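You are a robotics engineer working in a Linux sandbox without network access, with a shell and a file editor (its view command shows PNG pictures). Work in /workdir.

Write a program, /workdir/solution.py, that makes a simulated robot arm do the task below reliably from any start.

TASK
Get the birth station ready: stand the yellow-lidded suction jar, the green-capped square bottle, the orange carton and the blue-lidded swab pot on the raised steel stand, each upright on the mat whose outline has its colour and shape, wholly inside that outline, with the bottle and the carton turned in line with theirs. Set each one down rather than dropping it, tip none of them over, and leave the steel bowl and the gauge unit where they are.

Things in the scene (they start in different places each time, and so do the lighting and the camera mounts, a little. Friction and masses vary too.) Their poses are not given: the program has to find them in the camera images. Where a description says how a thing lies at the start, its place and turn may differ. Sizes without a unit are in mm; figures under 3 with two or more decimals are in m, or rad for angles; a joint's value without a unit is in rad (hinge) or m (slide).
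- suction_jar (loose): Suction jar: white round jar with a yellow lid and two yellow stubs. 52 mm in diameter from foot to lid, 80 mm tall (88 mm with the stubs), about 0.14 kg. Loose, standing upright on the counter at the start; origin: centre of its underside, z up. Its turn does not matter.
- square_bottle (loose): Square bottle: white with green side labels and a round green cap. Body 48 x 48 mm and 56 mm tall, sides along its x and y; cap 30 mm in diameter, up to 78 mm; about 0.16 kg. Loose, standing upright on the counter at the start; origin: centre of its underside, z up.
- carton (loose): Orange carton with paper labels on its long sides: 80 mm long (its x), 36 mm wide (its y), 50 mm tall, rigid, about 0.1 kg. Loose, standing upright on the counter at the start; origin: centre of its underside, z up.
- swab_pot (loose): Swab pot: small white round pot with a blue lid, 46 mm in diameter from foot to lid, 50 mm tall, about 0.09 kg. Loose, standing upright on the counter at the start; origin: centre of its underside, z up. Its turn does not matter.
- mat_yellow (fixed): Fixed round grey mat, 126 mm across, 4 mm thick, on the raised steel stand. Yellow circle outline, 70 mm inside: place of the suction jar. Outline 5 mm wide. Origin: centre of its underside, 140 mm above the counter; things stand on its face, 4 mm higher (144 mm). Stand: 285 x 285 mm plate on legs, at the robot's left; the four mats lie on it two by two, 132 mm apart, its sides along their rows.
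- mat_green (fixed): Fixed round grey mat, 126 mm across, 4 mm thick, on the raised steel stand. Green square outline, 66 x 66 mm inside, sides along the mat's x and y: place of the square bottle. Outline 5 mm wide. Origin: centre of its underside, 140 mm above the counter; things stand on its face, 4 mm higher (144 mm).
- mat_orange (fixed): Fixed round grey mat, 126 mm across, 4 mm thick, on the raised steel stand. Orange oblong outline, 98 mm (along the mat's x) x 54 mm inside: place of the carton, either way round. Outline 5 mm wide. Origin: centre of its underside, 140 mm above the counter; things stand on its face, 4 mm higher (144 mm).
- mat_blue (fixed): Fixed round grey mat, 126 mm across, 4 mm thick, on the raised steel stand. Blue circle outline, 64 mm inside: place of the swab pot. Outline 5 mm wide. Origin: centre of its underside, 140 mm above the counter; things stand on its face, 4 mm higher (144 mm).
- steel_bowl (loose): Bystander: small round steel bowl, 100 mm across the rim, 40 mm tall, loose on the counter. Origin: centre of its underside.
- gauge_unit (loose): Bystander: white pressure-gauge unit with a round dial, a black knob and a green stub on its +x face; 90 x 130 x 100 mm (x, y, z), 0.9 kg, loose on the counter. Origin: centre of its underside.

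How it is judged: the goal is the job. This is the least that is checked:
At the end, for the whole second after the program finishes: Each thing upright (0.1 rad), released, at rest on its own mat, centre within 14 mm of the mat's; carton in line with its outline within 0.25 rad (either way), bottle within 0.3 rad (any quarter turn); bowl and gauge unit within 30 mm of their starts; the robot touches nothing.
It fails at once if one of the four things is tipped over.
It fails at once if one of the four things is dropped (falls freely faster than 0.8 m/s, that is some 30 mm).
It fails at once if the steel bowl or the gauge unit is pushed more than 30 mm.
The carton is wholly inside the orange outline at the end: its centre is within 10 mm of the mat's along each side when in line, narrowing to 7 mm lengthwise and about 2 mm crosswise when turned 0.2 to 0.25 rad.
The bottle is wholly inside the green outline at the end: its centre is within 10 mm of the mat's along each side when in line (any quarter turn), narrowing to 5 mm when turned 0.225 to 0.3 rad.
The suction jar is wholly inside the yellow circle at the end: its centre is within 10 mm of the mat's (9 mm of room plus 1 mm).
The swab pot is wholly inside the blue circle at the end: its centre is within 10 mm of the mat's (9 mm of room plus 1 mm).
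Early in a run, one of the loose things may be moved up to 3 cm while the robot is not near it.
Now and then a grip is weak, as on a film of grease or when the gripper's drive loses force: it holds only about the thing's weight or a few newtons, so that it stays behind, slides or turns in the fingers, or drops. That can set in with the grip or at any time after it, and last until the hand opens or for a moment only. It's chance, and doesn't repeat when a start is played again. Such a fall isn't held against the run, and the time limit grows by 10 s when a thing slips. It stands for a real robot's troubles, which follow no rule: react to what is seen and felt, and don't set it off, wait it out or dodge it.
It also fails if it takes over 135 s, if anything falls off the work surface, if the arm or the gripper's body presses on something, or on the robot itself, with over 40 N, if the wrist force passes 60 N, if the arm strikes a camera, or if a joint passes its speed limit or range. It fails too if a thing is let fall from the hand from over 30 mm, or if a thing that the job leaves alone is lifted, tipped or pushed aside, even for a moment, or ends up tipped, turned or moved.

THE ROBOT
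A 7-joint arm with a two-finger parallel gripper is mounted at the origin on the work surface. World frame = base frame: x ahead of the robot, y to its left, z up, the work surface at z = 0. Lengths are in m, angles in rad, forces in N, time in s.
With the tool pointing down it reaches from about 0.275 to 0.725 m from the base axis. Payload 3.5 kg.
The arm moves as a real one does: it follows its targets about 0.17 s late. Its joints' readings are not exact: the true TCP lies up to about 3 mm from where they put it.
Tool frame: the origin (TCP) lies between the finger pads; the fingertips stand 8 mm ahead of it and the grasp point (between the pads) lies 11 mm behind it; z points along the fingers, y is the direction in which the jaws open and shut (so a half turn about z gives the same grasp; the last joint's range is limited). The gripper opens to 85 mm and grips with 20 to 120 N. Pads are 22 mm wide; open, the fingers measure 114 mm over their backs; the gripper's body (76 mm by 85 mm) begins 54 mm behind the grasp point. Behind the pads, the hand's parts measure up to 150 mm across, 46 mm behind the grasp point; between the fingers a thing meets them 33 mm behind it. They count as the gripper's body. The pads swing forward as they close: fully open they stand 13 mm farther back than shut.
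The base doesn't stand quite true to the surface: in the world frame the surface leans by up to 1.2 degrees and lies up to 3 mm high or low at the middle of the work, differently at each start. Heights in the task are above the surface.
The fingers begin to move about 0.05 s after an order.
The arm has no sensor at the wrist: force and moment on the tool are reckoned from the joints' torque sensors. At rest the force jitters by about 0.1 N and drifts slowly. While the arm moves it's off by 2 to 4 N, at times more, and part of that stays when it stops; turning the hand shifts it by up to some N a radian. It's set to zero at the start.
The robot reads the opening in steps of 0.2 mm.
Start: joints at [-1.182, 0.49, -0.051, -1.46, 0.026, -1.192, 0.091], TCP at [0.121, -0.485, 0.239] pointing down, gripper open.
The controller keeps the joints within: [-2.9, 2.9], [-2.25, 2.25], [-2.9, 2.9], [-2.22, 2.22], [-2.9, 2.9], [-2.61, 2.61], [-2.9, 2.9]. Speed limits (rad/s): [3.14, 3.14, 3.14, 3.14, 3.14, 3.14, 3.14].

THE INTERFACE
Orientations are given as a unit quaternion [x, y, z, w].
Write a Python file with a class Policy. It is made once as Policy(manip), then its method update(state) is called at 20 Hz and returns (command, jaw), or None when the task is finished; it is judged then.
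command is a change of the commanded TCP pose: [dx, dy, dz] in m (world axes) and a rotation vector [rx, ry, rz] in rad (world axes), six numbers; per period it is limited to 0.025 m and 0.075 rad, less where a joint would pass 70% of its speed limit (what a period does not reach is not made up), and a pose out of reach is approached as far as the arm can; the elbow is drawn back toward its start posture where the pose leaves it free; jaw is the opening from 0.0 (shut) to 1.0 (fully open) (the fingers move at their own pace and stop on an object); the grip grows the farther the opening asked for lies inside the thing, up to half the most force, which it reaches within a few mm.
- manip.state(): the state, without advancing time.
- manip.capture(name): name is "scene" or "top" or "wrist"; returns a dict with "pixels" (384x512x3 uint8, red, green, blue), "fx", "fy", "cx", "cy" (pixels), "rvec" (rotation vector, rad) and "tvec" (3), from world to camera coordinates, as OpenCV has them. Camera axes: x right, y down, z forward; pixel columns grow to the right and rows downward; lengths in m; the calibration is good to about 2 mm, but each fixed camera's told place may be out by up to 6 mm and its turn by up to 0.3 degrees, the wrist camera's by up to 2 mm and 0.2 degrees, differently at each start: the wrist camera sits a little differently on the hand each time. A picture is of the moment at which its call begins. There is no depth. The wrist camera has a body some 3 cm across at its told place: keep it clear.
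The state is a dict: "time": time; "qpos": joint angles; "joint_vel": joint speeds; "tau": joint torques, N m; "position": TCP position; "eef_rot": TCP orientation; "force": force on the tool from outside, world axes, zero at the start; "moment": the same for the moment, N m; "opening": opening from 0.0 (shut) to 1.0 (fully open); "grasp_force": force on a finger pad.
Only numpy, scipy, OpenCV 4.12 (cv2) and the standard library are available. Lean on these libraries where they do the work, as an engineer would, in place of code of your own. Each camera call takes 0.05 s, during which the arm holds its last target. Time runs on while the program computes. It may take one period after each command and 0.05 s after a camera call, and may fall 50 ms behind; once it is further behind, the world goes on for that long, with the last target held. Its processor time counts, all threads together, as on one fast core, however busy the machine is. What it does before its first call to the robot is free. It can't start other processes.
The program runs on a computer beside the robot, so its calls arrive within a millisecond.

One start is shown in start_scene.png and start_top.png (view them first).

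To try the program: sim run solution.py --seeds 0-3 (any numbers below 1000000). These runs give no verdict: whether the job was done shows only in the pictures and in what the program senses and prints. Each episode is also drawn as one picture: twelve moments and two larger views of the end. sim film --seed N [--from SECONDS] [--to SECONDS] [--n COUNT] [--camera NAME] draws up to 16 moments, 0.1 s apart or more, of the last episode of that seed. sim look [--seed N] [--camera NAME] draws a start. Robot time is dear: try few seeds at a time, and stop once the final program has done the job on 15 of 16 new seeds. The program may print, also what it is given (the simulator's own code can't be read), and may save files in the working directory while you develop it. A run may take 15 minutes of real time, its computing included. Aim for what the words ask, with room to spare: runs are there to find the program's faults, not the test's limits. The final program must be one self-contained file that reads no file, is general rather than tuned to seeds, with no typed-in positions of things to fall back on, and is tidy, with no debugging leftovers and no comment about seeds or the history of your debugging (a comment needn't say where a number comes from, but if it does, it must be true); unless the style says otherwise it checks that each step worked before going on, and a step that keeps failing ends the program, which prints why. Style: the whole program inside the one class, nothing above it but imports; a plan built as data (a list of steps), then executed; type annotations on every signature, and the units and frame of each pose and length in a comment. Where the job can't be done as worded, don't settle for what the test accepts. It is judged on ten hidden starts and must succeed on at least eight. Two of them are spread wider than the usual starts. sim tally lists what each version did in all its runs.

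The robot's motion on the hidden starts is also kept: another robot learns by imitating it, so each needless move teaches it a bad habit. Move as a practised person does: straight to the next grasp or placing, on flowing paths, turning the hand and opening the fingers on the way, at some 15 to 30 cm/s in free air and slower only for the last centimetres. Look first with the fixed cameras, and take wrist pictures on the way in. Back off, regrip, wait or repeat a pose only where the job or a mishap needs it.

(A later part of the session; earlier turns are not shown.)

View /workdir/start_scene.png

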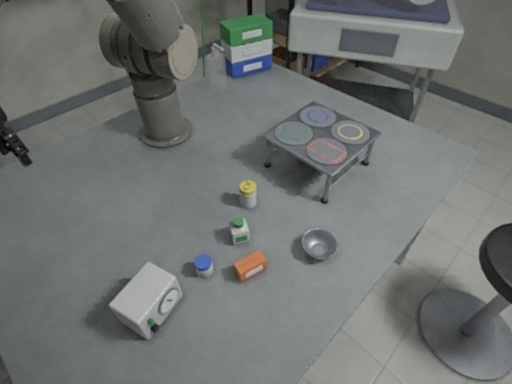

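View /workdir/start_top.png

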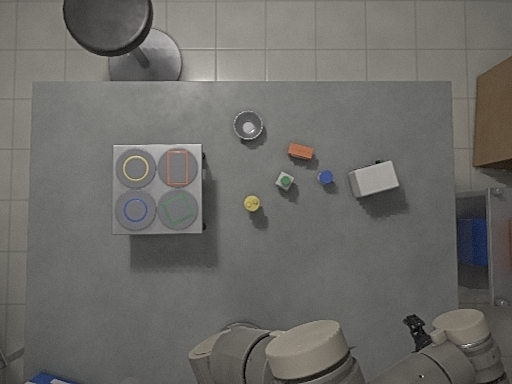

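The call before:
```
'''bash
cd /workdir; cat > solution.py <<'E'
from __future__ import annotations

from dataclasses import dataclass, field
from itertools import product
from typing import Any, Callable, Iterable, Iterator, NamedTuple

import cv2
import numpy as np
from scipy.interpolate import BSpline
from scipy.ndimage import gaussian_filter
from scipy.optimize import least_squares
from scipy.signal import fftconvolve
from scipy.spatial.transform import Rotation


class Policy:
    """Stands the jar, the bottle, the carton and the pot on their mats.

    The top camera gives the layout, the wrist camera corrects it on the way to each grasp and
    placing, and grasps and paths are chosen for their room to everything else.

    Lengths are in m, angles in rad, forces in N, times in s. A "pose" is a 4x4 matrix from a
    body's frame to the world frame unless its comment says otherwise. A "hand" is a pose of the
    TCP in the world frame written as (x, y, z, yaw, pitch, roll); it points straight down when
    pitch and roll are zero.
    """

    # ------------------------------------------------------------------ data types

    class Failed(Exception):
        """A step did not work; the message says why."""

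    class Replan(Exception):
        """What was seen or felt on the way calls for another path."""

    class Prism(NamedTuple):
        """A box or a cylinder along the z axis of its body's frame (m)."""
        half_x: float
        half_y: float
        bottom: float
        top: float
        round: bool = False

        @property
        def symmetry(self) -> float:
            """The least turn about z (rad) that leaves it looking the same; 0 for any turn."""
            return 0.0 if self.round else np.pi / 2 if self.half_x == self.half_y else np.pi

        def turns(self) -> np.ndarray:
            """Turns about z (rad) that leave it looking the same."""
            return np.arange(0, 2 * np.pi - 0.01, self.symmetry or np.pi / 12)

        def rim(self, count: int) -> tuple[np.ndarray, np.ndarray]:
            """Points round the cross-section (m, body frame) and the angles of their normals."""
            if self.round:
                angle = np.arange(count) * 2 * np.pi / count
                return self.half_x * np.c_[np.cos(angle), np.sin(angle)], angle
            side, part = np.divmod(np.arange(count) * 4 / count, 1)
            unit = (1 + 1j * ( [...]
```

```text
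0 [1.25 0.19] gy12 | jar c0.3 r75 75/18 2.9+2.9s (0.02 0.08)| tle c0.2 r56 11/24 3.4+3.1s (0.00 0.06)| pot c0.2 r48 12/20 2.5+2.0s (0.01 0.05)| ton c1.3 r29 8/19 3.2+3.0s (0.02 0.04)
1 [0.26 0.09] gy15 | tle c0.4 r42 42/33 2.5+3.8s (0.00 0.04)| jar c0.0 r39 15/23 2.7+2.3s (0.01 0.05)| pot c0.3 r18 10/20 2.5+2.9s (0.01 0.05)| ton c1.0 r157 8/34 3.3+2.7s (0.00 0.05)
2 [0.23 0.10] gy160 | pot c0.4 r53 53/29 2.7+3.0s (0.01 0.04)| jar c0.0 r65 16/27 3.0+2.5s (0.01 0.05)| tle c0.2 r49 11/28 2.9+3.0s (0.00 0.06)| ton c0.8 r51 7/26 3.4+3.9s (0.00 0.06)
3 [0.27 0.14] gy0 | tle c0.2 r79 79/24 2.5+2.5s (0.00 0.05)| pot c0.2 r37 12/20 2.8+3.1s (0.01 0.06)| jar c0.4 r20 16/16 2.2+2.5s (0.01 0.06)| ton c1.0 r29 5/29 3.2+3.0s (0.00 0.05)
4 [0.30 0.12] gy-20 | jar c0.2 r37 37/26 2.3+3.3s (0.01 0.05)| pot c0.3 r18 10/15 2.8+2.2s (0.01 0.06)| tle c0.9 r12 12/13 2.0+1.8s (0.01 0.07)| ton c1.2 r118 7/18 2.6+2.9s (0.01 0.07)
5 [0.29 0.11] gy7 | pot c0.4 r69 69/17 2.1+2.7s (0.01 0.05)| jar c0.1 r18 16/17 2.4+2.2s (0.01 0.06)| tle c0.2 r99 11/19 2.7+3.2s (0.00 0.04)| ton c1.2 r72 7/17 3.5+3.4s (0.01 0.04)
6 [0.21 0.10] gy0 | jar c0.2 r25 25/18 2.5+2.8s (0.01 0.04)| pot c0.2 r44 10/29 2.6+2.5s (0.01 0.04)| ton c1.1 r43 8/18 2.7+2.7s (0.00 0.06)| tle c1.6 r17 P0.2 17/17 2.7+2.6s (0.02 0.06)
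7 [0.23 0.10] gy5 | tle c0.3 r53 53/24 2.4+3.2s (0.00 0.04)| jar c0.0 r74 15/25 2.6+2.1s (0.01 0.04)| ton c0.6 r111 5/23 2.8+3.0s (0.00 0.06)| pot c1.7 r20 P0.4 18/19 2.6+2.2s (0.04 0.06)
8 [0.22 0.08] gy20 | pot c0.4 r59 59/33 2.2+2.8s (0.01 0.03)| jar c0.2 r55 16/32 2.8+3.2s (0.01 0.05)| ton c0.6 r37 5/20 2.7+2.6s (0.00 0.05)| tle c0.1 r155 19/17 2.9+2.3s (0.00 0.04)
9 [0.22 0.11] gy-3 | pot c0.4 r68 68/30 2.7+2.8s (0.01 0.05)| jar c0.1 r92 16/19 2.3+2.7s (0.01 0.05)| tle c0.2 r63 11/20 3.0+2.3s (0.00 0.05)| ton c5.2 r8 P-0.6 1/13 3.5+4.2s (0.69 0.11)
10 [0.24 0.09] gy5 | jar c0.3 r47 47/33 2.1+3.8s (0.01 0.05)| pot c0.2 r88 10/30 3.5+3.3s (0.01 0.08)| tle c0.3 r31 14/21 3.7+3.0s (0.00 0.04)| ton c0.5 r159 7/26 2.4+2.5s (0.00 0.04)
11 [0.20 0.07] gy-5 | jar c0.3 r75 75/30 2.5+3.1s (0.01 0.04)| pot c0.2 r31 10/18 2.7+2.1s (0.01 0.03)| tle c0.1 r118 14/23 2.3+2.2s (0.00 0.04)| ton c0.6 r126 7/22 2.7+2.9s (0.00 0.04)
100 [0.21 0.09] gy3 | jar c0.3 r31 31/27 2.6+3.4s (0.01 0.03)| tle c0.2 r54 11/36 3.1+2.8s (0.00 0.03)| pot c0.4 r21 12/21 3.7+2.9s (0.01 0.04)| ton c0.6 r32 8/25 3.5+3.3s (0.00 0.04)
101 [0.20 0.07] gy-17 | pot c0.4 r33 33/30 2.7+3.1s (0.00 0.02)| jar c0.1 r148 16/19 2.8+2.7s (0.01 0.05)| tle c0.2 r104 11/19 3.8+3.1s (0.00 0.07)| ton c2.1 r14 P-0.4 7/18 4.0+4.0s (0.08 0.08)
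102 [0.33 0.10] gy-10 | jar c0.3 r149 149/18 2.8+2.7s (0.01 0.04)| tle c0.4 r52 11/21 3.3+3.3s (0.00 0.04)| pot c0.5 r21 12/22 3.9+3.1s (0.01 0.05)| ton c1.2 r43 8/20 3.4+3.2s (0.01 0.04)
103 [0.28 0.07] gy18 | jar c1.0 r61 P-0.2 61/41 2.6+3.1s (0.02 0.05)| ton c0.6 r20 5/23 2.9+2.7s (0.00 0.05)| pot c0.9 r76 17/24 2.9+2.4s (0.01 0.06)| tle c0.9 r77 P-0.2 14/30 2.6+2.8s (0.02 0.09)
104 [0.30 0.16] gy20 | jar c0.5 r19 19/22 2.4+3.3s (0.01 0.06)| pot c0.3 r21 10/21 3.1+3.5s (0.01 0.07)| tle c0.9 r58 P-0.2 14/27 3.9+3.7s (0.01 0.05)| ton c1.6 r14 7/19 2.9+2.6s (0.03 0.05)
105 [0.25 0.10] gy10 | ton c0.8 r66 66/21 2.0+3.1s (0.00 0.04)| jar c0.0 r77 20/24 2.4+2.5s (0.01 0.05)| pot c0.2 r83 10/26 2.7+3.3s (0.01 0.05)| tle c0.4 r37 14/24 2.6+2.5s (0.01 0.05)
106 [0.24 0.09] gy25 | jar c0.3 r48 48/27 2.4+3.1s (0.01 0.04)| pot c0.2 r92 10/26 2.9+2.7s (0.01 0.05)| tle c0.4 r80 14/30 3.2+2.6s (0.00 0.04)| ton c1.2 r121 7/25 2.6+2.9s (0.01 0.06)
107 [0.28 0.11] gy-3 | tle c0.4 r17 17/28 2.3+3.3s (0.00 0.04)| jar c0.1 r113 15/25 2.6+3.3s (0.01 0.04)| pot c0.2 r90 10/34 3.4+2.6s (0.00 0.05)| ton c1.5 r60 P-0.2 8/32 3.5+4.0s (0.02 0.03)
108 [0.24 0.12] gy-5 | pot c0.4 r117 117/31 2.2+2.5s (0.01 0.05)| tle c0.2 r22 14/19 1.8+2.4s (0.00 0.06)| jar c0.4 r24 15/20 3.6+2.8s (0.01 0.05)| ton c1.3 r75 5/22 2.8+3.1s (0.02 0.05)
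109 [0.39 0.06] gy-13 | jar c0.3 r40 40/29 2.5+3.3s (0.01 0.03)| pot c0.2 r64 10/22 2.5+2.1s (0.01 0.05)| tle c0.8 r35 P-0.2 14/21 3.1+3.5s (0.01 0.04)| ton c0.9 r21 7/17 2.5+2.1s (0.00 0.06)
110 [0.24 0.09] gy18 | jar c0.3 r25 25/27 2.3+3.3s (0.01 0.04)| tle c0.2 r35 11/28 3.3+3.1s (0.00 0.05)| pot c0.2 r73 12/24 3.0+2.3s (0.01 0.05)| ton c1.1 r48 8/23 3.2+3.0s (0.00 0.05)
111 [0.24 0.14] gy-15 | tle c0.3 r43 43/26 2.3+2.4s (0.00 0.03)| jar c0.2 r28 15/19 2.0+2.2s (0.01 0.06)| pot c0.3 r25 10/28 2.4+2.9s (0.01 0.04)| ton c0.7 r88 8/23 3.0+3.1s (0.00 0.08)
112 [0.28 0.10] gy-3 | pot c0.4 r96 96/19 2.5+2.8s (0.01 0.05)| jar c0.1 r53 16/19 3.3+2.9s (0.01 0.05)| ton c0.7 r80 5/26 2.7+3.5s (0.00 0.05)| tle c1.0 r142 P-0.2 19/25 2.9+3.2s (0.01 0.03)
113 [0.20 0.06] gy15 | tle c0.4 r36 36/27 2.0+3.2s (0.00 0.03)| jar c0.3 r82 15/28 2.3+3.0s (0.01 0.06)| pot c0.3 r37 10/28 3.4+3.3s (0.01 0.03)| ton c0.6 r189 8/23 3.2+2.5s (0.01 0.03)
114 [0.21 0.07] gy12 | jar c0.3 r26 26/25 2.5+3.4s (0.01 0.04)| pot c0.2 r88 10/20 2.9+2.6s (0.01 0.04)| tle c0.1 r56 14/24 3.1+2.6s (0.00 0.03)| ton c0.9 r103 7/30 2.8+2.8s (0.00 0.04)
115 [0.34 0.13] gy2 | jar c0.3 r32 32/16 2.7+2.7s (0.01 0.04)| pot c0.2 r80 10/25 2.3+2.2s (0.01 0.04)| tle c0.4 r135 14/28 2.5+3.1s (0.00 0.03)| ton c0.9 r55 7/20 4.1+4.2s (0.00 0.04)
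116 [0.21 0.06] gy-13 | ton c0.7 r140 140/25 2.5+2.5s (0.00 0.03)| jar c0.1 r65 20/18 2.4+2.8s (0.01 0.04)| tle c0.3 r27 11/16 2.4+1.8s (0.00 0.03)| pot c0.6 r20 12/22 3.2+3.6s (0.01 0.04)
117 [0.22 0.09] gy15 | tle c0.3 r112 112/34 2.1+3.4s (0.00 0.03)| jar c0.0 r75 15/22 2.7+2.8s (0.01 0.04)| pot c0.1 r51 10/23 2.7+2.2s (0.00 0.05)| ton c1.1 r85 8/20 2.7+2.4s (0.01 0.06)
118  FAIL the four outlines are not seen two by two
119 [0.27 0.09] gy-8 | ton c0.7 r47 47/21 2.2+3.6s (0.00 0.05)| jar c0.1 r43 20/22 3.4+2.8s (0.01 0.04)| pot c0.2 r55 10/21 2.8+2.8s (0.01 0.06)| tle c0.2 r81 14/24 2.5+2.0s (0.00 0.05)
120 [0.31 0.09] gy-15 | jar c0.3 r47 47/24 2.5+3.1s (0.01 0.05)| tle c0.2 r66 11/29 3.1+3.1s (0.00 0.05)| pot c0.2 r28 12/23 3.9+3.1s (0.01 0.07)| ton c0.9 r68 8/13 2.1+2.0s (0.00 0.05)
121 [0.24 0.11] gy-10 | tle c0.3 r140 140/33 2.2+3.4s (0.00 0.04)| jar c0.1 r31 15/22 3.9+3.1s (0.01 0.05)| pot c0.2 r70 10/18 3.1+2.9s (0.01 0.05)| ton c1.7 r16 8/16 3.7+4.3s (0.03 0.05)
122 [0.25 0.13] gy-2 | tle c0.7 r81 81/22 2.2+3.2s (0.00 0.03)| pot c0.4 r60 12/16 2.7+2.7s (0.01 0.03)| jar c0.3 r22 16/22 2.3+2.0s (0.01 0.05)| ton c1.3 r49 5/15 2.1+2.8s (0.01 0.05)
123 [0.20 0.08] gy-25 | tle c0.2 r57 57/24 2.5+2.7s (0.00 0.05)| jar c0.1 r69 15/21 2.6+3.1s (0.01 0.06)| pot c0.2 r44 10/17 3.6+3.5s (0.01 0.05)| ton c1.0 r138 8/26 3.0+2.3s (0.00 0.04)
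124 [0.26 0.15] gy3 | ton c0.7 r57 57/17 2.4+2.8s (0.01 0.07)| jar c0.1 r39 20/26 3.1+3.0s (0.01 0.06)| pot c0.2 r52 10/28 3.0+3.5s (0.01 0.07)| tle c1.1 r74 P-0.2 14/18 3.9+3.9s (0.01 0.07)
125  FAIL the outline for the square bottle is not seen
126 [0.25 0.11] gy8 | pot c0.4 r28 28/30 2.9+3.4s (0.01 0.04)| jar c0.1 r49 16/23 2.5+2.0s (0.01 0.06)| ton c1.1 r80 5/25 2.6+3.1s (0.00 0.03)| tle c0.9 r19 19/19 2.6+2.2s (0.00 0.03)
127 [0.21 0.08] gy15 | tle c0.4 r22 22/22 2.7+3.3s (0.00 0.04)| jar c0.1 r61 15/38 3.5+2.8s (0.01 0.04)| pot c0.2 r23 10/25 2.6+3.2s (0.01 0.05)| ton c1.1 r167 8/32 3.5+2.7s (0.01 0.10)
128 [0.33 0.08] gy-3 | jar c0.3 r73 73/31 2.5+3.1s (0.01 0.04)| pot c0.4 r24 10/27 3.3+2.7s (0.01 0.06)| ton c0.8 r18 8/18 3.1+2.8s (0.00 0.05)| tle c1.0 r115 P-0.2 19/21 2.4+2.9s (0.01 0.06)
129 [0.24 0.12] gy18 | jar c0.3 r84 84/18 2.6+2.6s (0.01 0.06)| tle c0.2 r37 11/27 3.0+2.8s (0.00 0.04)| ton c1.2 r54 7/34 3.6+2.9s (0.02 0.05)| pot c1.6 r23 P0.4 18/21 2.4+2.1s (0.04 0.03)
130 [0.24 0.10] gy0 | pot c0.4 r65 65/22 2.1+3.0s (0.01 0.04)| tle c0.2 r38 14/25 2.3+2.0s (0.00 0.06)| ton c0.5 r63 7/25 2.7+3.1s (0.00 0.03)| jar c0.7 r76 P-0.2 20/25 2.6+2.9s (0.02 0.04)
131 [0.24 0.10] gy3 | pot c1.0 r39 P-0.2 39/18 2.6+3.4s (0.02 0.04)| tle c0.3 r68 14/20 2.6+2.2s (0.00 0.05)| jar c0.4 r20 15/19 1.9+2.2s (0.01 0.04)| ton c3.4 r7 P0.4 5/3 3.0+2.2s (0.15 0.06)
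132 [0.25 0.09] gy20 | jar c0.2 r92 92/24 2.5+2.2s (0.01 0.04)| pot c0.2 r47 10/18 2.0+2.1s (0.01 0.04)| tle c0.3 r61 14/18 2.8+3.3s (0.00 0.05)| ton c1.1 r16 7/15 2.4+2.5s (0.00 0.04)
133 [0.22 0.10] gy-18 | pot c0.3 r34 34/26 2.4+2.3s (0.01 0.04)| jar c0.2 r18 16/19 2.3+2.7s (0.01 0.05)| tle c0.2 r42 11/24 3.2+3.1s (0.00 0.05)| ton c1.4 r63 7/36 3.0+2.7s (0.01 0.05)
134 [0.23 0.07] gy12 | jar c0.3 r22 22/22 3.1+2.7s (0.01 0.05)| pot c0.1 r34 10/19 2.5+1.9s (0.01 0.05)| tle c0.4 r55 14/24 2.5+2.3s (0.01 0.05)| ton c0.6 r80 7/25 2.9+3.4s (0.01 0.05)
135 [0.23 0.08] gy-17 | tle c0.3 r53 53/17 2.4+2.8s (0.00 0.03)| jar c0.1 r101 15/24 2.6+3.0s (0.01 0.03)| pot c0.2 r49 10/18 3.8+3.7s (0.01 0.03)| ton c0.6 r179 8/20 3.1+2.3s (0.00 0.03)
136 [0.20 0.09] gy17 | jar c0.2 r46 46/25 2.6+2.4s (0.01 0.03)| pot c0.2 r57 10/18 2.2+2.4s (0.01 0.05)| tle c0.7 r18 14/18 3.5+3.8s (0.00 0.04)| ton c1.1 r108 7/30 3.3+2.8s (0.01 0.06)
137 [0.25 0.09] gy-12 | jar c0.2 r61 61/28 2.0+2.7s (0.01 0.05)| tle c0.3 r51 11/22 2.2+2.7s (0.00 0.04)| pot c0.9 r180 P-0.2 12/34 3.1+3.5s (0.01 0.04)| ton c1.2 r110 P-0.2 8/29 3.1+2.6s (0.01 0.04)
138 [0.23 0.09] gy-18 | jar c0.3 r44 44/29 2.9+3.3s (0.01 0.03)| pot c0.2 r36 10/28 3.7+3.6s (0.01 0.05)| tle c0.1 r140 14/22 3.0+2.4s (0.00 0.04)| ton c1.3 r53 7/23 3.6+3.2s (0.02 0.04)
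139 [0.25 0.11] gy0 | tle c0.3 r48 48/33 2.8+2.8s (0.00 0.04)| pot c0.2 r48 12/26 2.6+2.2s (0.01 0.03)| jar c2.6 r16 P-0.8 16/10 2.6+2.9s (0.08 0.04)| ton c3.1 r14 P-0.6 5/21 3.9+3.8s (0.12 0.04)
140 [0.17 0.08] gy-3 | tle c0.4 r40 40/24 2.2+2.8s (0.00 0.03)| jar c0.0 r90 15/31 3.0+3.1s (0.00 0.04)| pot c0.2 r124 10/30 3.2+2.5s (0.01 0.04)| ton c1.4 r96 8/23 2.7+2.8s (0.01 0.04)
141 [0.21 0.08] gy-12 | jar c0.3 r34 34/32 2.5+3.8s (0.01 0.04)| pot c0.3 r52 10/31 3.1+3.2s (0.01 0.06)| tle c0.4 r118 14/27 3.0+2.5s (0.01 0.04)| ton c0.8 r165 7/32 3.1+2.7s (0.01 0.07)
142 [0.26 0.11] gy12 | tle c0.4 r63 63/24 2.3+3.8s (0.00 0.05)| jar c0.2 r61 15/22 2.6+2.1s (0.01 0.04)| pot c0.9 r92 P-0.2 10/24 3.1+3.6s (0.02 0.04)| ton c1.1 r185 8/28 3.4+2.7s (0.01 0.05)
143 [0.23 0.09] gy-15 | tle c0.4 r143 143/35 2.6+2.7s (0.00 0.04)| jar c0.1 r24 15/24 3.1+3.3s (0.01 0.06)| pot c0.2 r123 10/34 3.8+3.5s (0.01 0.04)| ton c0.8 r44 8/24 4.2+3.4s (0.00 0.03)
144 [0.19 0.11] gy-18 | pot c0.4 r40 39/32 2.8+2.5s (0.01 0.05)| jar c0.1 r41 16/34 2.8+2.8s (0.01 0.06)| tle c0.8 r180 P-0.2 11/22 3.0+3.5s (0.01 0.06)| ton c1.3 r56 7/18 3.8+3.9s (0.02 0.04)
145 [0.24 0.11] gy10 | jar c0.2 r69 69/22 2.3+3.1s (0.01 0.03)| pot c0.5 r24 10/20 2.4+2.8s (0.01 0.03)| tle c0.5 r15 14/20 3.3+2.7s (0.01 0.05)| ton c0.5 r132 7/22 2.7+3.1s (0.00 0.05)
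146 [0.22 0.09] gy10 | pot c0.4 r67 67/19 2.4+2.5s (0.01 0.06)| jar c0.2 r55 16/17 2.0+2.4s (0.01 0.05)| tle c0.2 r75 11/20 2.8+2.6s (0.00 0.05)| ton c0.8 r71 7/34 3.3+2.6s (0.00 0.05)
147 [0.21 0.11] gy0 | tle c0.3 r33 33/33 2.7+3.4s (0.00 0.04)| jar c0.1 r61 15/21 3.1+2.6s (0.01 0.05)| pot c0.4 r19 10/19 3.7+3.2s (0.01 0.05)| ton c1.1 r148 8/19 2.5+3.0s (0.01 0.04)
148 [0.24 0.11] gy0 | tle c0.3 r63 63/25 2.4+2.6s (0.00 0.04)| jar c0.1 r51 15/15 3.0+2.4s (0.01 0.05)| pot c0.2 r37 10/21 2.1+2.0s (0.01 0.04)| ton c1.2 r126 8/24 2.9+2.9s (0.01 0.04)
149 [0.23 0.07] gy-23 | pot c0.4 r48 48/21 2.5+2.6s (0.01 0.04)| jar c0.1 r100 16/21 2.2+2.2s (0.01 0.05)| tle c0.4 r82 11/23 3.0+3.7s (0.00 0.04)| ton c0.9 r29 7/25 4.0+3.8s (0.00 0.04)
150 [0.23 0.11] gy0 | jar c0.3 r47 47/22 2.8+2.8s (0.01 0.05)| tle c0.1 r32 11/20 2.8+2.7s (0.00 0.06)| pot c0.2 r29 12/31 3.6+2.8s (0.01 0.14)| ton c0.5 r20 8/18 1.9+1.9s (0.01 0.13)
151 [0.41 0.15] gy-20 | tle c0.3 r21 21/24 2.3+2.4s (0.00 0.05)| jar c0.1 r90 15/19 2.3+2.7s (0.01 0.05)| ton c1.3 r75 5/23 3.1+2.2s (0.02 0.05)| pot c1.8 r18 P-0.6 18/14 2.0+2.9s (0.04 0.05)
152 [0.22 0.09] gy20 | tle c0.3 r25 25/19 2.5+2.8s (0.00 0.04)| jar c0.3 r38 15/20 2.3+2.5s (0.01 0.05)| pot c0.2 r50 10/23 2.8+2.2s (0.01 0.03)| ton c1.0 r84 8/19 2.5+3.1s (0.00 0.03)
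153 [0.19 0.09] gy-12 | tle c0.4 r111 111/24 2.5+3.1s (0.01 0.05)| jar c0.0 r82 15/24 3.0+2.4s (0.01 0.07)| pot c0.4 r21 10/21 3.4+3.6s (0.01 0.06)| ton c0.9 r142 8/16 3.6+2.9s (0.00 0.05)
154 [0.28 0.13] gy-7 | pot c0.5 r19 19/22 2.2+3.1s (0.01 0.05)| ton c0.6 r78 8/33 3.0+3.4s (0.00 0.05)| jar c0.9 r21 20/15 2.5+2.5s (0.01 0.07)| tle c0.2 r131 11/22 2.8+2.3s (0.00 0.06)
155  FAIL the four outlines are not seen two by two
156 [0.31 0.11] gy17 | pot c0.4 r83 83/17 2.3+2.7s (0.01 0.06)| jar c0.2 r50 16/27 2.2+2.8s (0.01 0.06)| tle c0.7 r36 11/19 4.0+3.8s (0.00 0.06)| ton c1.1 r132 7/33 3.2+2.9s (0.01 0.06)
157 [0.28 0.11] gy10 | pot c0.5 r20 20/20 2.7+3.0s (0.01 0.05)| jar c0.1 r79 16/33 2.8+2.6s (0.01 0.06)| tle c1.0 r109 P-0.2 11/20 2.4+3.1s (0.01 0.05)| ton c1.2 r30 7/19 3.2+2.8s (0.02 0.05)
158 [0.28 0.09] gy0 | pot c0.4 r21 21/23 2.4+2.4s (0.01 0.05)| jar c0.1 r99 16/18 2.3+2.6s (0.01 0.06)| tle c0.1 r83 11/29 3.0+2.8s (0.00 0.05)| ton c0.6 r32 7/32 3.5+2.8s (0.00 0.06)
159 [0.31 0.11] gy-10 | tle c0.5 r31 31/31 2.3+3.7s (0.00 0.06)| jar c0.1 r20 15/19 2.8+2.3s (0.01 0.08)| pot c0.2 r43 10/27 2.7+2.5s (0.01 0.08)| ton c0.9 r50 8/16 3.2+3.6s (0.00 0.04)
160 [0.25 0.10] gy3 | jar c0.3 r92 92/32 2.3+3.2s (0.01 0.04)| pot c0.2 r29 10/18 2.6+2.1s (0.01 0.07)| tle c0.6 r40 14/25 2.4+2.3s (0.00 0.05)| ton c1.4 r106 P-0.2 7/27 2.3+2.9s (0.02 0.05)
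161 [0.32 0.09] gy-15 | pot c0.4 r69 69/25 2.5+3.4s (0.01 0.04)| tle c0.1 r82 14/23 3.5+3.6s (0.00 0.05)| jar c0.0 r152 15/25 3.1+2.4s (0.01 0.06)| ton c0.9 r89 5/25 3.7+3.4s (0.00 0.06)
162 [0.30 0.13] gy-23 | tle c0.4 r45 45/20 2.4+3.0s (0.00 0.05)| jar c0.0 r66 15/26 2.1+2.2s (0.01 0.05)| pot c0.3 r21 10/23 2.8+3.2s (0.01 0.06)| ton c0.7 r143 8/25 3.0+3.0s (0.00 0.06)
163 [0.29 0.09] gy0 | tle c0.3 r125 125/30 2.2+3.5s (0.00 0.04)| jar c0.2 r59 15/18 3.5+2.8s (0.01 0.04)| pot c0.3 r59 10/25 2.6+3.1s (0.01 0.05)| ton c0.6 r220 8/28 3.3+2.5s (0.00 0.04)
164 [0.29 0.09] gy-5 | tle c0.4 r58 58/32 2.5+3.6s (0.00 0.04)| jar c0.1 r28 15/23 3.0+2.7s (0.01 0.05)| pot c0.2 r83 10/26 3.1+2.4s (0.01 0.06)| ton c0.9 r91 8/31 2.7+2.8s (0.00 0.05)
165 [0.29 0.09] gy0 | pot c0.4 r18 18/18 2.5+2.9s (0.01 0.04)| jar c0.1 r108 16/23 2.2+2.7s (0.01 0.06)| ton c0.7 r53 5/29 3.7+3.2s (0.00 0.06)| tle c0.9 r140 P-0.2 19/23 3.1+3.5s (0.01 0.05)
166 [0.27 0.10] gy17 | tle c0.3 r32 32/27 2.1+3.2s (0.00 0.04)| jar c0.2 r28 15/24 3.0+3.0s (0.01 0.04)| pot c0.2 r70 10/20 2.7+2.1s (0.01 0.04)| ton c0.7 r178 8/29 2.7+2.4s (0.00 0.05)
167 [0.27 0.09] gy7 | jar c0.3 r40 40/23 2.3+3.2s (0.01 0.05)| pot c0.3 r38 10/23 2.8+2.8s (0.01 0.06)| tle c0.3 r167 14/27 3.0+2.5s (0.00 0.04)| ton c0.6 r36 7/18 3.5+3.3s (0.00 0.05)
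168 [0.21 0.09] gy18 | jar c0.3 r19 19/25 2.3+3.5s (0.01 0.04)| tle c0.2 r23 11/18 3.3+3.3s (0.00 0.05)| pot c0.2 r169 12/19 3.8+3.1s (0.01 0.05)| ton c1.0 r61 8/21 3.4+3.2s (0.00 0.05)
169 [0.24 0.08] gy12 | ton c0.8 r83 83/29 2.3+3.4s (0.00 0.04)| jar c0.1 r51 20/24 3.2+2.7s (0.01 0.04)| tle c0.3 r85 11/21 3.3+3.8s (0.00 0.06)| pot c0.2 r152 12/19 3.0+2.3s (0.01 0.05)
170 [0.21 0.09] gy12 | tle c0.4 r86 86/35 2.2+2.8s (0.00 0.05)| jar c0.2 r34 15/32 3.2+3.5s (0.01 0.05)| pot c0.3 r28 10/18 3.2+3.2s (0.01 0.05)| ton c1.1 r117 8/34 3.4+2.7s (0.00 0.06)
171 [0.20 0.08] gy-7 | pot c0.4 r58 58/26 2.4+3.0s (0.01 0.04)| jar c0.1 r61 16/16 3.4+2.7s (0.01 0.05)| tle c0.3 r45 11/27 2.5+2.6s (0.01 0.05)| ton c1.2 r48 7/37 2.6+2.7s (0.02 0.04)
172 [0.20 0.06] gy5 | pot c0.3 r32 32/28 2.4+2.6s (0.01 0.04)| jar c0.1 r23 16/28 2.4+3.0s (0.01 0.05)| tle c0.2 r98 11/27 3.2+2.5s (0.00 0.05)| ton c0.6 r47 7/22 2.1+2.6s (0.00 0.03)
173 [0.18 0.07] gy-7 | tle c0.3 r46 46/18 2.6+2.7s (0.00 0.04)| pot c0.3 r33 12/26 3.0+2.4s (0.01 0.05)| jar c0.2 r23 16/25 1.9+1.8s (0.00 0.06)| ton c0.6 r56 5/26 2.8+3.3s (0.00 0.04)
174 [0.31 0.08] gy-15 | pot c0.4 r33 33/24 2.2+3.7s (0.01 0.04)| jar c0.1 r57 16/19 3.6+2.9s (0.01 0.04)| tle c0.2 r30 11/24 3.8+3.4s (0.00 0.05)| ton c1.2 r111 7/23 3.1+3.1s (0.02 0.04)
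175 [0.20 0.07] gy7 | jar c0.2 r72 72/18 2.6+2.6s (0.01 0.03)| tle c0.3 r47 11/28 3.2+3.2s (0.00 0.03)| ton c0.6 r130 7/25 3.0+2.3s (0.00 0.04)| pot c0.9 r18 18/18 2.5+1.8s (0.01 0.06)
176 [0.23 0.09] gy-8 | jar c0.2 r56 56/32 2.2+3.2s (0.01 0.04)| tle c0.2 r45 11/18 2.8+2.7s (0.00 0.04)| pot c0.2 r20 12/20 2.5+1.8s (0.00 0.03)| ton c0.8 r22 8/22 2.1+2.0s (0.00 0.05)
177 [0.24 0.12] gy10 | tle c0.3 r123 123/38 2.3+2.8s (0.01 0.05)| jar c0.1 r106 15/24 2.5+3.0s (0.01 0.04)| pot c0.2 r42 10/20 3.7+2.9s (0.01 0.05)| ton c1.1 r95 P-0.2 8/27 3.1+3.7s (0.02 0.04)
178 [0.24 0.08] gy15 | tle c0.5 r75 75/18 2.5+3.2s (0.00 0.04)| jar c0.1 r93 15/15 3.3+2.6s (0.01 0.04)| pot c0.2 r63 10/29 2.9+2.5s (0.01 0.05)| ton c1.1 r34 8/20 3.5+4.0s (0.01 0.04)
179 [0.26 0.10] gy-15 | pot c0.3 r44 44/25 2.5+2.4s (0.01 0.05)| tle c0.3 r60 14/19 2.2+2.6s (0.00 0.06)| ton c0.7 r27 7/27 2.9+2.3s (0.00 0.04)| jar c0.7 r22 P-0.2 20/22 3.0+3.6s (0.01 0.04)
180 [0.22 0.10] gy-17 | tle c0.3 r82 82/23 2.3+3.2s (0.00 0.04)| jar c0.0 r73 15/18 2.9+2.4s (0.01 0.05)| pot c0.2 r208 10/25 2.6+3.2s (0.01 0.04)| ton c0.9 r50 8/20 2.8+2.0s (0.01 0.07)
181 [0.23 0.09] gy-18 | pot c0.4 r23 23/32 2.9+2.5s (0.01 0.06)| tle c0.2 r133 14/29 2.4+2.9s (0.00 0.04)| jar c0.8 r42 P-0.2 15/27 3.7+3.7s (0.01 0.04)| ton c0.8 r56 5/17 3.6+2.8s (0.00 0.03)
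182 [0.22 0.07] gy-20 | jar c0.2 r27 27/19 2.4+2.9s (0.01 0.03)| tle c0.4 r34 11/20 2.0+2.6s (0.00 0.06)| pot c0.2 r118 12/26 3.1+2.5s (0.01 0.03)| ton c1.4 r18 P-0.4 8/17 2.0+2.7s (0.02 0.05)
183 [0.20 0.07] gy-3 | jar c0.3 r51 51/19 2.7+2.8s (0.01 0.04)| pot c0.3 r19 10/22 2.6+2.5s (0.01 0.04)| tle c0.8 r14 14/14 2.3+1.8s (0.00 0.05)| ton c0.9 r35 7/31 2.8+2.7s (0.00 0.05)
184 [0.25 0.09] gy18 | ton c0.7 r74 74/29 2.1+3.3s (0.00 0.04)| jar c0.0 r105 20/20 2.8+2.3s (0.01 0.06)| pot c0.5 r121 10/8 2.6+2.8s (0.01 0.05)| tle c0.6 r34 14/17 3.6+2.7s (0.00 0.05)
185  FAIL the four outlines are not seen two by two
186  FAIL the four outlines are not seen two by two
187 [0.21 0.10] gy-12 | pot c0.3 r104 104/37 2.1+2.8s (0.01 0.04)| jar c0.1 r44 16/18 2.0+2.5s (0.01 0.05)| tle c0.8 r66 P-0.2 11/31 3.1+2.6s (0.01 0.04)| ton c1.5 r15 7/14 2.1+2.5s (0.01 0.04)
188  FAIL the four outlines are not seen two by two
189 [0.23 0.06] gy13 | pot c0.4 r73 73/21 2.3+3.0s (0.01 0.03)| jar c0.1 r40 16/31 3.2+3.2s (0.01 0.04)| tle c0.2 r120 11/26 2.8+2.2s (0.00 0.03)| ton c1.2 r68 P-0.2 7/20 2.4+2.2s (0.01 0.03)
190 [0.22 0.07] gy22 | pot c0.5 r19 19/22 2.4+2.8s (0.01 0.03)| jar c0.1 r46 16/22 2.4+2.3s (0.01 0.04)| tle c0.4 r124 11/21 2.8+3.3s (0.00 0.04)| ton c0.7 r86 7/19 3.7+3.9s (0.00 0.04)
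191 [0.22 0.08] gy-10 | pot c0.4 r33 33/28 2.5+3.2s (0.01 0.04)| tle c0.2 r71 14/23 2.7+3.2s (0.00 0.05)| jar c0.0 r91 15/18 2.6+2.3s (0.01 0.04)| ton c0.9 r130 5/28 3.0+3.5s (0.00 0.04)
192 [0.22 0.07] gy22 | pot c0.4 r72 72/21 2.4+3.0s (0.01 0.03)| jar c0.1 r39 16/27 2.7+2.9s (0.01 0.05)| tle c0.5 r29 11/29 2.3+1.8s (0.00 0.04)| ton c1.2 r54 7/20 2.2+2.3s (0.01 0.04)
193 [0.23 0.08] gy15 | tle c0.3 r52 52/24 2.5+2.3s (0.00 0.03)| jar c0.0 r53 15/24 2.3+2.3s (0.00 0.03)| pot c0.8 r16 10/16 2.3+2.6s (0.01 0.04)| ton c1.3 r31 8/21 3.0+2.7s (0.01 0.04)
194 [0.24 0.08] gy-10 | jar c0.3 r48 48/27 2.6+3.5s (0.01 0.04)| tle c0.2 r53 11/24 3.0+2.8s (0.00 0.04)| pot c0.2 r107 12/21 3.0+2.3s (0.01 0.04)| ton c1.1 r83 8/34 2.8+2.9s (0.00 0.03)
195 [0.19 0.08] gy7 | jar c0.2 r40 40/23 2.3+2.4s (0.01 0.03)| pot c0.2 r76 10/26 2.5+2.6s (0.01 0.04)| tle c0.3 r91 14/30 2.4+2.9s (0.00 0.04)| ton c5.2 r11 P0.4 ROLL0.12 7/11 2.6+2.7s (0.31 0.04)
196 [0.23 0.07] gy2 | jar c0.3 r78 78/35 2.7+2.7s (0.01 0.04)| pot c0.3 r20 10/20 3.2+2.8s (0.01 0.04)| ton c0.6 r143 8/22 2.3+3.0s (0.00 0.04)| tle c1.3 r17 P-0.2 17/17 4.0+4.0s (0.01 0.03)
197 [0.19 0.06] gy0 | jar c0.3 r74 74/21 3.0+2.9s (0.01 0.03)| pot c0.2 r45 10/27 2.8+2.3s (0.01 0.03)| ton c0.7 r29 8/17 2.9+2.6s (0.00 0.03)| tle c1.0 r15 15/15 2.6+2.3s (0.00 0.04)
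198 [0.21 0.10] gy18 | jar c0.2 r32 32/16 2.8+2.4s (0.01 0.04)| tle c0.2 r92 11/24 2.1+2.5s (0.00 0.05)| pot c0.2 r96 12/26 2.9+2.2s (0.01 0.06)| ton c1.8 r19 P-0.2 8/23 3.0+3.7s (0.03 0.05)
199 [0.24 0.09] gy-7 | tle c0.3 r46 46/27 2.5+2.6s (0.00 0.05)| jar c0.3 r28 15/20 3.2+3.7s (0.01 0.06)| pot c0.2 r41 10/20 3.0+2.7s (0.01 0.05)| ton c0.6 r224 8/25 2.7+3.2s (0.00 0.05)
200 [0.19 0.06] gy0 | jar c0.3 r38 38/31 2.3+3.2s (0.01 0.03)| tle c0.2 r127 11/19 2.9+2.8s (0.00 0.04)| pot c0.2 r107 12/31 3.2+2.5s (0.01 0.04)| ton c0.6 r46 8/16 2.0+2.2s (0.00 0.04)
201 [0.20 0.07] gy3 | pot c0.4 r40 40/22 2.4+3.1s (0.01 0.03)| tle c0.2 r66 14/17 3.1+3.1s (0.00 0.04)| jar c0.3 r24 15/26 3.8+3.0s (0.01 0.05)| ton c0.9 r70 5/35 3.1+2.8s (0.00 0.04)
202 [0.21 0.09] gy-10 | tle c0.4 r51 51/26 2.5+3.2s (0.00 0.04)| pot c0.3 r61 12/19 3.1+2.5s (0.01 0.04)| ton c0.5 r99 8/35 2.7+2.7s (0.00 0.05)| jar c0.7 r106 P-0.2 20/20 2.4+2.9s (0.01 0.05)
203 [0.26 0.09] gy-7 | tle c0.3 r74 74/26 2.5+2.5s (0.00 0.04)| jar c0.1 r66 15/25 3.0+2.7s (0.01 0.05)| pot c0.8 r83 P-0.2 10/24 2.7+3.3s (0.02 0.04)| ton c0.7 r50 8/21 2.8+2.7s (0.00 0.02)
204 [0.23 0.07] gy18 | jar c0.3 r127 127/26 2.5+2.7s (0.01 0.03)| pot c0.2 r21 10/23 2.6+2.0s (0.00 0.03)| tle c0.3 r40 14/24 2.3+2.4s (0.00 0.05)| ton c1.2 r61 7/19 2.8+3.2s (0.01 0.05)
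205 [0.25 0.07] gy17 | jar c0.2 r38 38/22 2.5+2.7s (0.01 0.03)| pot c0.3 r18 10/22 2.7+3.2s (0.01 0.04)| tle c0.3 r47 14/25 2.7+2.4s (0.00 0.03)| ton c0.5 r111 7/18 2.3+2.8s (0.00 0.03)
206 [0.16 0.06] gy13 | jar c0.4 r22 22/18 3.0+2.3s (0.01 0.03)| tle c0.3 r22 11/23 2.4+1.8s (0.00 0.03)| pot c0.2 r102 12/18 2.3+2.8s (0.00 0.03)| ton c0.8 r17 8/16 3.4+2.7s (0.00 0.03)
207 [0.17 0.06] gy-8 | jar c0.3 r46 46/29 2.8+3.3s (0.01 0.03)| pot c0.2 r134 10/32 3.2+2.5s (0.01 0.04)| tle c0.8 r54 P-0.2 14/22 3.1+3.5s (0.01 0.03)| ton c0.7 r70 7/22 3.1+2.4s (0.00 0.03)
208 [0.20 0.10] gy10 | tle c0.4 r33 33/33 2.5+3.7s (0.00 0.03)| jar c0.9 r24 P-0.2 15/26 3.2+3.2s (0.01 0.04)| pot c0.3 r21 10/17 3.5+2.6s (0.00 0.04)| ton c1.2 r93 8/34 2.9+2.7s (0.01 0.03)
209 [0.20 0.10] gy8 | tle c0.4 r29 29/28 2.2+3.4s (0.00 0.05)| jar c0.1 r120 15/35 3.3+2.7s (0.01 0.04)| pot c0.2 r59 10/19 2.5+2.1s (0.01 0.04)| ton c1.2 r75 8/22 2.8+3.5s (0.02 0.06)
210 [0.26 0.10] gy-20 | tle c0.3 r89 89/20 2.3+3.0s (0.00 0.05)| jar c0.2 r24 15/20 2.1+2.5s (0.01 0.05)| pot c0.2 r40 10/18 2.9+2.9s (0.00 0.04)| ton c0.6 r101 8/31 3.6+2.7s (0.00 0.03)
211 [0.24 0.11] gy-2 | tle c0.3 r35 35/26 2.5+3.5s (0.00 0.04)| jar c0.1 r23 15/24 3.0+2.4s (0.01 0.04)| pot c0.2 r118 10/22 2.8+2.7s (0.01 0.05)| ton c1.2 r72 8/20 2.5+2.8s (0.02 0.07)
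212 [0.25 0.10] gy5 | tle c0.3 r76 76/28 2.1+3.4s (0.00 0.04)| jar c0.8 r23 P-0.2 15/18 2.6+2.7s (0.02 0.05)| ton c0.9 r56 5/25 3.2+2.5s (0.00 0.05)| pot c1.7 r25 P0.4 18/20 2.5+2.1s (0.03 0.04)
213 [0.22 0.09] gy0 | jar c0.3 r37 37/28 2.6+2.6s (0.01 0.03)| tle c0.3 r64 11/18 2.4+2.9s (0.00 0.04)| pot c0.2 r54 12/25 3.0+2.5s (0.01 0.04)| ton c8.7 r8 ROLL-0.24 2/12 3.3+3.9s (0.80 0.04)
214 [0.22 0.07] gy13 | jar c0.2 r29 29/25 2.5+3.2s (0.01 0.04)| tle c0.1 r60 11/18 2.6+2.0s (0.00 0.04)| pot c0.1 r34 12/19 2.2+2.2s (0.01 0.04)| ton c0.5 r50 8/29 2.5+3.0s (0.00 0.05)
215 [0.20 0.07] gy3 | ton c0.8 r77 77/18 2.6+3.2s (0.00 0.02)| jar c0.0 r39 20/30 2.7+2.7s (0.00 0.04)| pot c0.2 r77 10/35 3.4+2.7s (0.00 0.04)| tle c0.2 r91 14/28 2.1+2.1s (0.00 0.04)
216  FAIL the four outlines are not seen two by two
217 [0.20 0.04] gy-15 | jar c0.3 r88 88/24 2.6+3.0s (0.00 0.02)| pot c0.2 r28 10/24 3.0+2.7s (0.01 0.04)| tle c0.9 r49 P-0.2 14/40 3.4+2.9s (0.01 0.03)| ton c1.2 r49 7/37 2.6+2.8s (0.01 0.04)
218 [0.17 0.06] gy-17 | jar c0.3 r31 31/16 2.5+2.7s (0.01 0.03)| tle c0.2 r32 11/22 2.9+3.7s (0.00 0.04)| pot c0.2 r62 12/32 3.6+2.8s (0.01 0.04)| ton c0.6 r107 8/21 2.5+3.0s (0.00 0.03)
219 [0.20 0.06] gy13 | jar c0.3 r19 19/24 2.6+2.7s (0.01 0.03)| pot c0.3 r21 7/23 2.1+3.0s (0.01 0.03)| tle c0.3 r96 14/20 3.6+3.5s (0.00 0.03)| ton c0.6 r89 7/18 2.7+2.2s (0.00 0.04)
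```

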